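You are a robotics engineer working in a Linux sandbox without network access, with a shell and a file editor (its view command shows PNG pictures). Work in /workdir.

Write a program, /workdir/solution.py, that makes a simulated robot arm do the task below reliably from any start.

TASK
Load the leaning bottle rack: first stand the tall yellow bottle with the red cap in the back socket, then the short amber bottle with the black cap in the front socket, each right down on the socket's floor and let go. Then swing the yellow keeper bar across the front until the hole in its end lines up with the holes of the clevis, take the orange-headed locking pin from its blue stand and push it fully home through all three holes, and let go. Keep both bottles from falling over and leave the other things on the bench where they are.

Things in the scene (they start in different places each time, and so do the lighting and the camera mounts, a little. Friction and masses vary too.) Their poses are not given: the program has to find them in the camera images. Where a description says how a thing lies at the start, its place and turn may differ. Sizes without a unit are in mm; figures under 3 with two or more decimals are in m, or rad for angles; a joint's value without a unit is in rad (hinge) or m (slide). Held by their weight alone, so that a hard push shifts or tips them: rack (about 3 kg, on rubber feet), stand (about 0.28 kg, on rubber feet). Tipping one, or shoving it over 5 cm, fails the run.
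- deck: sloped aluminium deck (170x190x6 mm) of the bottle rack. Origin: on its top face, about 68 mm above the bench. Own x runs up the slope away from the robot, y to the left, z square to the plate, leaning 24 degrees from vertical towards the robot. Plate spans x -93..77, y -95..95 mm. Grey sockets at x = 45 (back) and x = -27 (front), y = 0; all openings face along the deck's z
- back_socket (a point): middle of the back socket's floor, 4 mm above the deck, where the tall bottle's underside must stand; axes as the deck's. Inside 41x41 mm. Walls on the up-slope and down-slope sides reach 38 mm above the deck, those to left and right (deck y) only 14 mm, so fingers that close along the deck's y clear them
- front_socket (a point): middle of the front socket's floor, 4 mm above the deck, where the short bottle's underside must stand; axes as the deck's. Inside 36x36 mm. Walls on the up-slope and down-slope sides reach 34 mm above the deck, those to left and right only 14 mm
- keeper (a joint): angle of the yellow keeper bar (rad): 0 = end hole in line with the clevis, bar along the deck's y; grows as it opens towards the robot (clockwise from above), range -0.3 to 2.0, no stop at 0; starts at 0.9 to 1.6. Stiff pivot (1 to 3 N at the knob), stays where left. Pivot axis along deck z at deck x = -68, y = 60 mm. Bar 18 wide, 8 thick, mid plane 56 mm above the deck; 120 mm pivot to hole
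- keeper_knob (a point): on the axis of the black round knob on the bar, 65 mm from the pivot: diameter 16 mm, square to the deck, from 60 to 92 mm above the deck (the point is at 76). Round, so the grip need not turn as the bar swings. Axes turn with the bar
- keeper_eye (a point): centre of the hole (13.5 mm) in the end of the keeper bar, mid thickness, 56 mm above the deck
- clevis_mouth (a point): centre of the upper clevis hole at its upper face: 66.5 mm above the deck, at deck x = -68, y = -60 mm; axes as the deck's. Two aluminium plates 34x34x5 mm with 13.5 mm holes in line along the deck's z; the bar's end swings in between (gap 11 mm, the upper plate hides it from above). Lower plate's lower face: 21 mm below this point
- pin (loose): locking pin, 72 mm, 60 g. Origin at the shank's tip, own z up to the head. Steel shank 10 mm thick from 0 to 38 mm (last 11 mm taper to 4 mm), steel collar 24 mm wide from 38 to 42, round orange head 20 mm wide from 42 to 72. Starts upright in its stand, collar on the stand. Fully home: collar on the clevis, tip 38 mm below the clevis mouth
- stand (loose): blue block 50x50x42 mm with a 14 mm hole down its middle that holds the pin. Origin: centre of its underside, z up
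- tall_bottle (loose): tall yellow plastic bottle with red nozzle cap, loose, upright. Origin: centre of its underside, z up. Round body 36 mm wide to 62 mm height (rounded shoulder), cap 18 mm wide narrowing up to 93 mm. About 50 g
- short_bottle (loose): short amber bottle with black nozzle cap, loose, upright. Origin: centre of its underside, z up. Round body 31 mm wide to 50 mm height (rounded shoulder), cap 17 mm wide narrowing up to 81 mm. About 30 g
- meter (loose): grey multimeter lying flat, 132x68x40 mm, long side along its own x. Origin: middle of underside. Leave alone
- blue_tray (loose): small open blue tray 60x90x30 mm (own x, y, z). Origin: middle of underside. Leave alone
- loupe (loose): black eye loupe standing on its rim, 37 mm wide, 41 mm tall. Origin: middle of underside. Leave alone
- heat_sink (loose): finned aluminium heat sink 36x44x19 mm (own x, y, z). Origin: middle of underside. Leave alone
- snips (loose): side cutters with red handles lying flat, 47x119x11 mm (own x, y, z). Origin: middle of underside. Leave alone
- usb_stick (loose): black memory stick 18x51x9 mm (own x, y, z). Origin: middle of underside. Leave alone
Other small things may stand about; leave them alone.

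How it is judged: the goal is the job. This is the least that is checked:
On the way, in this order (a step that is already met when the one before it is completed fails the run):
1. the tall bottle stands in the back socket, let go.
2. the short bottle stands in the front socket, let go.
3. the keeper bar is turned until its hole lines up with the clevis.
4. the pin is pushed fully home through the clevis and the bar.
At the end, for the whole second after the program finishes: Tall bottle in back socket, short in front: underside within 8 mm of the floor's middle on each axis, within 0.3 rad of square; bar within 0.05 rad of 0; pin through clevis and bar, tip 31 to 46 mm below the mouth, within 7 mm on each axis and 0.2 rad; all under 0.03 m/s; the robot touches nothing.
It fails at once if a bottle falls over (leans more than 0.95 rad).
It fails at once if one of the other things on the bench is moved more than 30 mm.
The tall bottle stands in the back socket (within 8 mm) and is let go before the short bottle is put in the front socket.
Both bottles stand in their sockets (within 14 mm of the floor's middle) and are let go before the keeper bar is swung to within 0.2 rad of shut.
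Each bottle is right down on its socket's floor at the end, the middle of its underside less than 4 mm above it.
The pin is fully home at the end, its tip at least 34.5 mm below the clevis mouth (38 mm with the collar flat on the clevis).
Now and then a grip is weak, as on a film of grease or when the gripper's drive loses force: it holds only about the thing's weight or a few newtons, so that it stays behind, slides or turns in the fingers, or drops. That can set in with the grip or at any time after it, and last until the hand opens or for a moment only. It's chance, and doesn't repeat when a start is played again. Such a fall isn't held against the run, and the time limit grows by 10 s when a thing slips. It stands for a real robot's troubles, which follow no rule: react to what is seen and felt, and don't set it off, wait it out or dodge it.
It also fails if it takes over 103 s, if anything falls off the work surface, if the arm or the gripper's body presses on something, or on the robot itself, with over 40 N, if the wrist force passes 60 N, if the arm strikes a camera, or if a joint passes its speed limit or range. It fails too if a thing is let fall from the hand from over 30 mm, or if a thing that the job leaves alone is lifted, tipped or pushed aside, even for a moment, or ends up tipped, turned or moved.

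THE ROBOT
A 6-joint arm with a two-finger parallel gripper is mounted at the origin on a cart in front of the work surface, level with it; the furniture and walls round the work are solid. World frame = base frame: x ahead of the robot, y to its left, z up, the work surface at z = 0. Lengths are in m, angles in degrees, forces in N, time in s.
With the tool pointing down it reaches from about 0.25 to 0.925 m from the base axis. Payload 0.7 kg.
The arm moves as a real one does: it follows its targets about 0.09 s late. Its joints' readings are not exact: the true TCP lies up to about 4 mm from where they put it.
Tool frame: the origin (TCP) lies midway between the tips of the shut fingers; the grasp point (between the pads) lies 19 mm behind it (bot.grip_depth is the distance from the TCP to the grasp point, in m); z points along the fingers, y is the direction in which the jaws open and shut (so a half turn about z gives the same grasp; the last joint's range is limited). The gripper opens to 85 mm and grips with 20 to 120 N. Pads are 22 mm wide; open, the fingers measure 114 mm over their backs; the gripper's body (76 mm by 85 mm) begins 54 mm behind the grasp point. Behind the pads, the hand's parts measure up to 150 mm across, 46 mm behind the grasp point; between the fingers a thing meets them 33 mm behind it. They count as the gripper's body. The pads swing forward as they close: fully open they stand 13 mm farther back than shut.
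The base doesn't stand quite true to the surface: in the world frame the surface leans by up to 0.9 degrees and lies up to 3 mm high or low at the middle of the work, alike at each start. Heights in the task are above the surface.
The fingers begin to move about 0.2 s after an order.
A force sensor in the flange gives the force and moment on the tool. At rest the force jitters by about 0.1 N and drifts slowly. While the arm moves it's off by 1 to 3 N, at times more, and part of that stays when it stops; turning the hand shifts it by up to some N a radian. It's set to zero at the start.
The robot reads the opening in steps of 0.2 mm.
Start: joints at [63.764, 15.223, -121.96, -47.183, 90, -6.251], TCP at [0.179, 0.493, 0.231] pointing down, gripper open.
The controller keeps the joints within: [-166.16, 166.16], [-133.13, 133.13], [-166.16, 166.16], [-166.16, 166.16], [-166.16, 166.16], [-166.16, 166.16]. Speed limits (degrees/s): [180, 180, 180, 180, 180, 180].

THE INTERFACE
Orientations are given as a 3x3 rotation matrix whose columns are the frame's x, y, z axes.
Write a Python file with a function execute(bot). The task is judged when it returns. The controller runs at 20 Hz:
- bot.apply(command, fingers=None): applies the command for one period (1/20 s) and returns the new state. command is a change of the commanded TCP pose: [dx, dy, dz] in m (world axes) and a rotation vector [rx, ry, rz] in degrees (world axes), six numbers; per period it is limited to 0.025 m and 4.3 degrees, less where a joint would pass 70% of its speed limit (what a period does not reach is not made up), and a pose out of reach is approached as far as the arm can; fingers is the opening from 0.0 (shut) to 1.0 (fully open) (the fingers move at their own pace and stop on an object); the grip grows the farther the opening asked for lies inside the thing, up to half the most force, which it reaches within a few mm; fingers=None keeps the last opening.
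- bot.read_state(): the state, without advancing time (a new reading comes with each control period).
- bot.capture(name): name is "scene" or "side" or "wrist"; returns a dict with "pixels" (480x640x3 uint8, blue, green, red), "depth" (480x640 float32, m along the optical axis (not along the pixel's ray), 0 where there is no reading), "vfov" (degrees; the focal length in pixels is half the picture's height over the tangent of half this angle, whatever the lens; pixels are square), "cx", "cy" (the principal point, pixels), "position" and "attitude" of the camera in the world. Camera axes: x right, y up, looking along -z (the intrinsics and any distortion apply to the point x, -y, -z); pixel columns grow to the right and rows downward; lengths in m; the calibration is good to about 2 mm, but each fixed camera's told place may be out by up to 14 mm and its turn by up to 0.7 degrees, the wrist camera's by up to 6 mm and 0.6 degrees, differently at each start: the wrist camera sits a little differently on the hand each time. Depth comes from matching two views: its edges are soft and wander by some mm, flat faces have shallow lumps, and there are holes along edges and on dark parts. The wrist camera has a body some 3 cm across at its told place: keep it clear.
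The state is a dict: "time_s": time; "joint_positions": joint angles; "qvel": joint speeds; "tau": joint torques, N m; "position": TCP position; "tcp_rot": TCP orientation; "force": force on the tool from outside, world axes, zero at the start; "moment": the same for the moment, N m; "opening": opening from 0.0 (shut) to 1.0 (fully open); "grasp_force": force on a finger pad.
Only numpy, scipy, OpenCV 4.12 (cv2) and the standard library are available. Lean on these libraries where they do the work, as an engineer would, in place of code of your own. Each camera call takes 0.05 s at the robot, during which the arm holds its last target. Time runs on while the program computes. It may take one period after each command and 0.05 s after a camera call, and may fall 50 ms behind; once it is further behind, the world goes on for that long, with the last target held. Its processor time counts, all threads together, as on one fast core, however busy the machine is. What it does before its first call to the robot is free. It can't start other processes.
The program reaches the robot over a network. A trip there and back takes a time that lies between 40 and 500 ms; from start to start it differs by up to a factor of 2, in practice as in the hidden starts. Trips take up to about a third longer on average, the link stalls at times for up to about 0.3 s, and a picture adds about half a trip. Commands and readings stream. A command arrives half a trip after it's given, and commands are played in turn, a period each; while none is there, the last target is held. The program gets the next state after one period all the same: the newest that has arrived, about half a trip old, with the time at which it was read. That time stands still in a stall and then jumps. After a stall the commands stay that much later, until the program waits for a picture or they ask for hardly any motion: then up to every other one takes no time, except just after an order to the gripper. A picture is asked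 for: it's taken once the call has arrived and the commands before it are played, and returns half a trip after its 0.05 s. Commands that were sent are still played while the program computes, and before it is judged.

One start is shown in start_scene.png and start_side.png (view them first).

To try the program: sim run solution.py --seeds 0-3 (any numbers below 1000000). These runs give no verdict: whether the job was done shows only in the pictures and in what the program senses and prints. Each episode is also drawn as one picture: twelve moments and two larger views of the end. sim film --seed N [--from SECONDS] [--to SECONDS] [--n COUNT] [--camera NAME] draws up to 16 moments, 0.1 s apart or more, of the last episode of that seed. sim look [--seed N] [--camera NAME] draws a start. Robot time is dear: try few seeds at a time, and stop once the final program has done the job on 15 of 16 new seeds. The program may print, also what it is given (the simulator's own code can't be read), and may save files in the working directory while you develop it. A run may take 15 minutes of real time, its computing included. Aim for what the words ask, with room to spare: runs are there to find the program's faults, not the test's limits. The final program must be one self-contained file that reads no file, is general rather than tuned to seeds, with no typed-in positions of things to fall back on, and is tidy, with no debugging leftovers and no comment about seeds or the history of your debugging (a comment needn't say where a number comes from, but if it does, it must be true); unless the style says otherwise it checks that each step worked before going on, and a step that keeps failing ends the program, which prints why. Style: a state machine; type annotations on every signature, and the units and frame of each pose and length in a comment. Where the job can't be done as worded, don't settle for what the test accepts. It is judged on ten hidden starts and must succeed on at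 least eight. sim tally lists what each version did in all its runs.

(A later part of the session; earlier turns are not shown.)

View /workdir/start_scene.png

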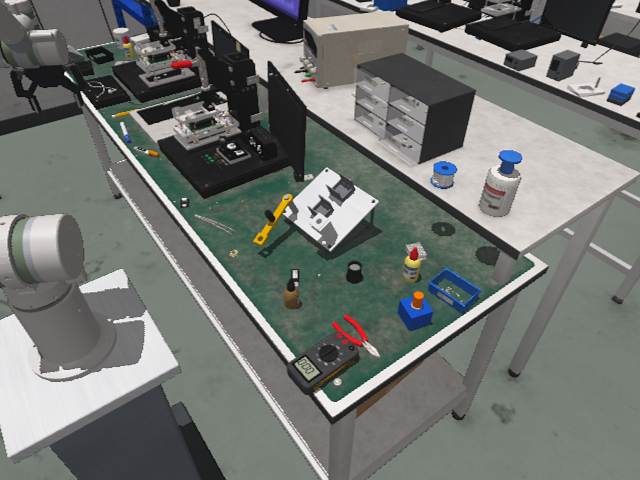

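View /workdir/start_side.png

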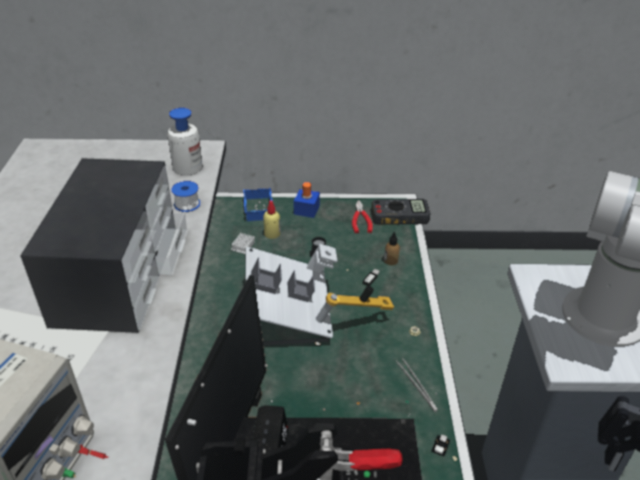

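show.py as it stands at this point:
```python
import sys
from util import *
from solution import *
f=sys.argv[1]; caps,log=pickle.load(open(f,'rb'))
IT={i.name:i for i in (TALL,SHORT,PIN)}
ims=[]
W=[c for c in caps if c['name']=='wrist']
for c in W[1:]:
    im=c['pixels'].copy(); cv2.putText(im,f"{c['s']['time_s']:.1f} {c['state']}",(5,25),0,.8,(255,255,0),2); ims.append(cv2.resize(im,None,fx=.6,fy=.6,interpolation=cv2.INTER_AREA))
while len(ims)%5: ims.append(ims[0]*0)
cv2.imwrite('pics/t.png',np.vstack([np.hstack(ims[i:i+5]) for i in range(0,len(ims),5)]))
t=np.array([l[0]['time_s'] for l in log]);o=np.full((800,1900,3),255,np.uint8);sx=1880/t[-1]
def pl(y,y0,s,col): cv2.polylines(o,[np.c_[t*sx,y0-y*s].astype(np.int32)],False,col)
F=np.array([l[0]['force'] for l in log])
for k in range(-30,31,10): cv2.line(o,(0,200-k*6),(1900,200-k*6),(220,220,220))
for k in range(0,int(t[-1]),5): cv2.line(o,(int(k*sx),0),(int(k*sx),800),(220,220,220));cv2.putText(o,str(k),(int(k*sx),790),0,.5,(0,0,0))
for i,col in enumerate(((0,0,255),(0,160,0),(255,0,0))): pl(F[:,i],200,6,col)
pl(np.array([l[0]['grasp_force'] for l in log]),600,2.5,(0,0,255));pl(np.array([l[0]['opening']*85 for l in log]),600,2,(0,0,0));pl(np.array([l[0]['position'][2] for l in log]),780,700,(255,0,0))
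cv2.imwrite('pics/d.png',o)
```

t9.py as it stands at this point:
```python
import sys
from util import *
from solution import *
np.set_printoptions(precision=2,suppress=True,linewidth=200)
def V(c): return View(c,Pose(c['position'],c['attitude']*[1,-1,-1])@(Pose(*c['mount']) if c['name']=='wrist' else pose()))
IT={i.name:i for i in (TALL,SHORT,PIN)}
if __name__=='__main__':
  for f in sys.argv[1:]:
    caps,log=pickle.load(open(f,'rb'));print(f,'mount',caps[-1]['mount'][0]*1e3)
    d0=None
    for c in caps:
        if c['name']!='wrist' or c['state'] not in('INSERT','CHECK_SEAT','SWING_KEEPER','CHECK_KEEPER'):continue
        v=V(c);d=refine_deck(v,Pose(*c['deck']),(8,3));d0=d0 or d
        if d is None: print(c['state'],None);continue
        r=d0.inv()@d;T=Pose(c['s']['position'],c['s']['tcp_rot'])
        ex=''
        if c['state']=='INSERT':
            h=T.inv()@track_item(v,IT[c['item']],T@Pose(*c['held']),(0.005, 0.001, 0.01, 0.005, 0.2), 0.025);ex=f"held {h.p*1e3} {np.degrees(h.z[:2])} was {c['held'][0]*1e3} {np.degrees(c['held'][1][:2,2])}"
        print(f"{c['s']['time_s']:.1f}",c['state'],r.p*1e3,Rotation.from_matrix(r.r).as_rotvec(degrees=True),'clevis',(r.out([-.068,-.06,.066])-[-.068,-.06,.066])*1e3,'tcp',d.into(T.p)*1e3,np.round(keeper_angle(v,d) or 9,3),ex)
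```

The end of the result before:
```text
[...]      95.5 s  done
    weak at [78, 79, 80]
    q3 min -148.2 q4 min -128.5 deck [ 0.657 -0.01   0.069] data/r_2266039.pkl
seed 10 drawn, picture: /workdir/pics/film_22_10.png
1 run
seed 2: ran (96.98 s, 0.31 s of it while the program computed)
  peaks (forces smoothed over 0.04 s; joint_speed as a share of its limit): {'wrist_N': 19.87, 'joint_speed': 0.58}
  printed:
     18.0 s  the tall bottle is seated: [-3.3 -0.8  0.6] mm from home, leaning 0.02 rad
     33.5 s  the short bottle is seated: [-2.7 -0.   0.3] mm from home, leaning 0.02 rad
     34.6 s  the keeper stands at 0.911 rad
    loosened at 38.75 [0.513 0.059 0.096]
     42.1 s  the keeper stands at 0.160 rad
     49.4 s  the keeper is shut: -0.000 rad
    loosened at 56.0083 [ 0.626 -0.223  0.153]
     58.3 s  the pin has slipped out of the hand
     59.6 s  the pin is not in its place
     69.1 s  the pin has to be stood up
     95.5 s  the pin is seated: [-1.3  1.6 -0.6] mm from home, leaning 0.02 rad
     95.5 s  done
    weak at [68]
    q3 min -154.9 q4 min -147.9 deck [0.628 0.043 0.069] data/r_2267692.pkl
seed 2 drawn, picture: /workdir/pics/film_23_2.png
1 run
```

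```bash
cd /workdir; sed -i 's/W\[1:\]/W[int(sys.argv[2]) if len(sys.argv)>2 else 1:]/' show.py; python3 show.py data/r_2264199.pkl 26; python3 t9.py data/r_2264199.pkl 2>&1 | tail -8 | cut -c1-260; python3 -c "
from t9 import *
caps,log=pickle.load(open('data/r_2264199.pkl','rb'))
for c in caps[-14:]: print(round(c['s']['time_s'],1),c['state'],c['held'][0]*1e3,c['held'][1][:,2],Pose(*c['deck']).into(c['place'][0])*1e3,c['place'][1][:,2]@c['deck'][1],c['s']['opening']*85)"
```

View /workdir/pics/t.png

View /workdir/pics/d.png

```text
57.7 CHECK_KEEPER [-0.35  0.66  1.04] [ 0.03 -0.11  0.04] clevis [-0.44  0.58  0.88] tcp [-68.96  10.41 151.84] 0.007 
72.5 INSERT [-0.59  0.37  1.04] [ 0.11 -0.15  0.02] clevis [-0.75  0.21  0.74] tcp [-66.27 -59.19 136.73] 0.009 held [-2.34  1.65 47.93] [ 1.72 -1.3 ] was [-1.14  1.52 48.47] [ 0.47 -1.24]
77.2 INSERT [-0.75  0.33  1.02] [ 0.06 -0.05  0.03] clevis [-0.78  0.23  0.89] tcp [-65.94 -59.36  76.36] 0.001 held [-1.19  1.44 48.43] [ 0.57 -1.17] was [-2.06  1.63 48.05] [ 1.4  -1.22]
79.0 CHECK_SEAT [-0.43  0.45  1.04] [ 0.02 -0.03  0.02] clevis [-0.44  0.41  0.98] tcp [-67.  -59.1 155.5] -0.001 
88.9 INSERT [-1.2   0.79  1.41] [-0.18 -0.02 -0.28] clevis [-1.53  1.33  1.56] tcp [-64.62 -61.7  141.97] 0.011 held [-17.48 -11.49  52.48] [14.01  9.41] was [-15.62 -13.23  52.09] [13.23 12.28]
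101.7 INSERT [-1.12  0.96  1.16] [-0.21 -0.09 -0.36] clevis [-1.6   1.63  1.27] tcp [-66.9  -60.58 136.5 ] 0.003 held [-2.37  0.78 47.84] [ 1.23 -0.4 ] was [ 0.04 -0.04 48.24] [-0.64 -0.37]
106.4 INSERT [-1.15  0.8   1.11] [-0.1  -0.11 -0.33] clevis [-1.61  1.31  1.09] tcp [-65.87 -59.22  76.31] -0.004 held [-1.73  0.18 48.22] [ 0.95 -0.47] was [-2.54  0.73 47.84] [ 1.41 -0.45]
108.2 CHECK_SEAT [-0.8   0.93  1.25] [-0.15 -0.15 -0.38] clevis [-1.37  1.56  1.23] tcp [-66.02 -58.76 155.95] -0.005 
72.5 INSERT [-1.14  1.52 48.47] [ 0.01 -0.02 -1.  ] [-202.34 -163.11   19.4 ] [ 0.39 -0.05  0.92] 17.8519906323185
77.2 INSERT [-2.06  1.63 48.05] [ 0.02 -0.02 -1.  ] [-202.05 -162.9    19.67] [ 0.39 -0.05  0.92] 17.8519906323185
79.0 CHECK_SEAT [-1.26  1.62 48.46] [ 0.01 -0.02 -1.  ] [-202.05 -162.9    19.67] [ 0.39 -0.05  0.92] 34.059718969555036
80.3 FIND [-1.26  1.62 48.46] [ 0.01 -0.02 -1.  ] [-202.23 -162.99   18.97] [ 0.38 -0.05  0.92] 85.03185011709601
83.2 GRASP [-1.26  1.62 48.46] [ 0.01 -0.02 -1.  ] [-64.46 -24.54  37.7 ] [-0.09 -0.55  0.83] 43.925292740046835
85.8 GRASP [-16.32 -16.02  52.2 ] [ 0.23  0.33 -0.91] [-64.46 -24.54  37.7 ] [-0.09 -0.55  0.83] 17.8519906323185
88.9 INSERT [-15.62 -13.23  52.09] [ 0.23  0.21 -0.95] [-64.46 -24.54  37.7 ] [-0.09 -0.55  0.83] 17.617096018735364
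91.2 PUT_BACK [-17.25 -11.61  52.51] [ 0.24  0.17 -0.96] [-63.63 -25.35  37.23] [-0.09 -0.56  0.83] 17.617096018735364
96.2 FIND [-17.25 -11.61  52.51] [ 0.24  0.17 -0.96] [-63.63 -25.35  37.23] [-0.09 -0.56  0.83] 85.03185011709601
97.5 GRASP [-17.25 -11.61  52.51] [ 0.24  0.17 -0.96] [-202.01 -165.28   18.66] [ 0.39 -0.02  0.92] 43.925292740046835
99.8 GRASP [ 0.79  0.25 47.99] [-0.02 -0.01 -1.  ] [-202.01 -165.28   18.66] [ 0.39 -0.02  0.92] 17.8519906323185
101.7 INSERT [ 0.04 -0.04 48.24] [-0.01 -0.01 -1.  ] [-202.01 -165.28   18.66] [ 0.39 -0.02  0.92] 17.8519906323185
106.4 INSERT [-2.54  0.73 47.84] [ 0.02 -0.01 -1.  ] [-201.84 -165.68   19.13] [ 0.39 -0.02  0.92] 17.8519906323185
108.2 CHECK_SEAT [-1.34  0.17 48.21] [ 0.01 -0.01 -1.  ] [-201.84 -165.68   19.13] [ 0.39 -0.02  0.92] 34.059718969555036
```

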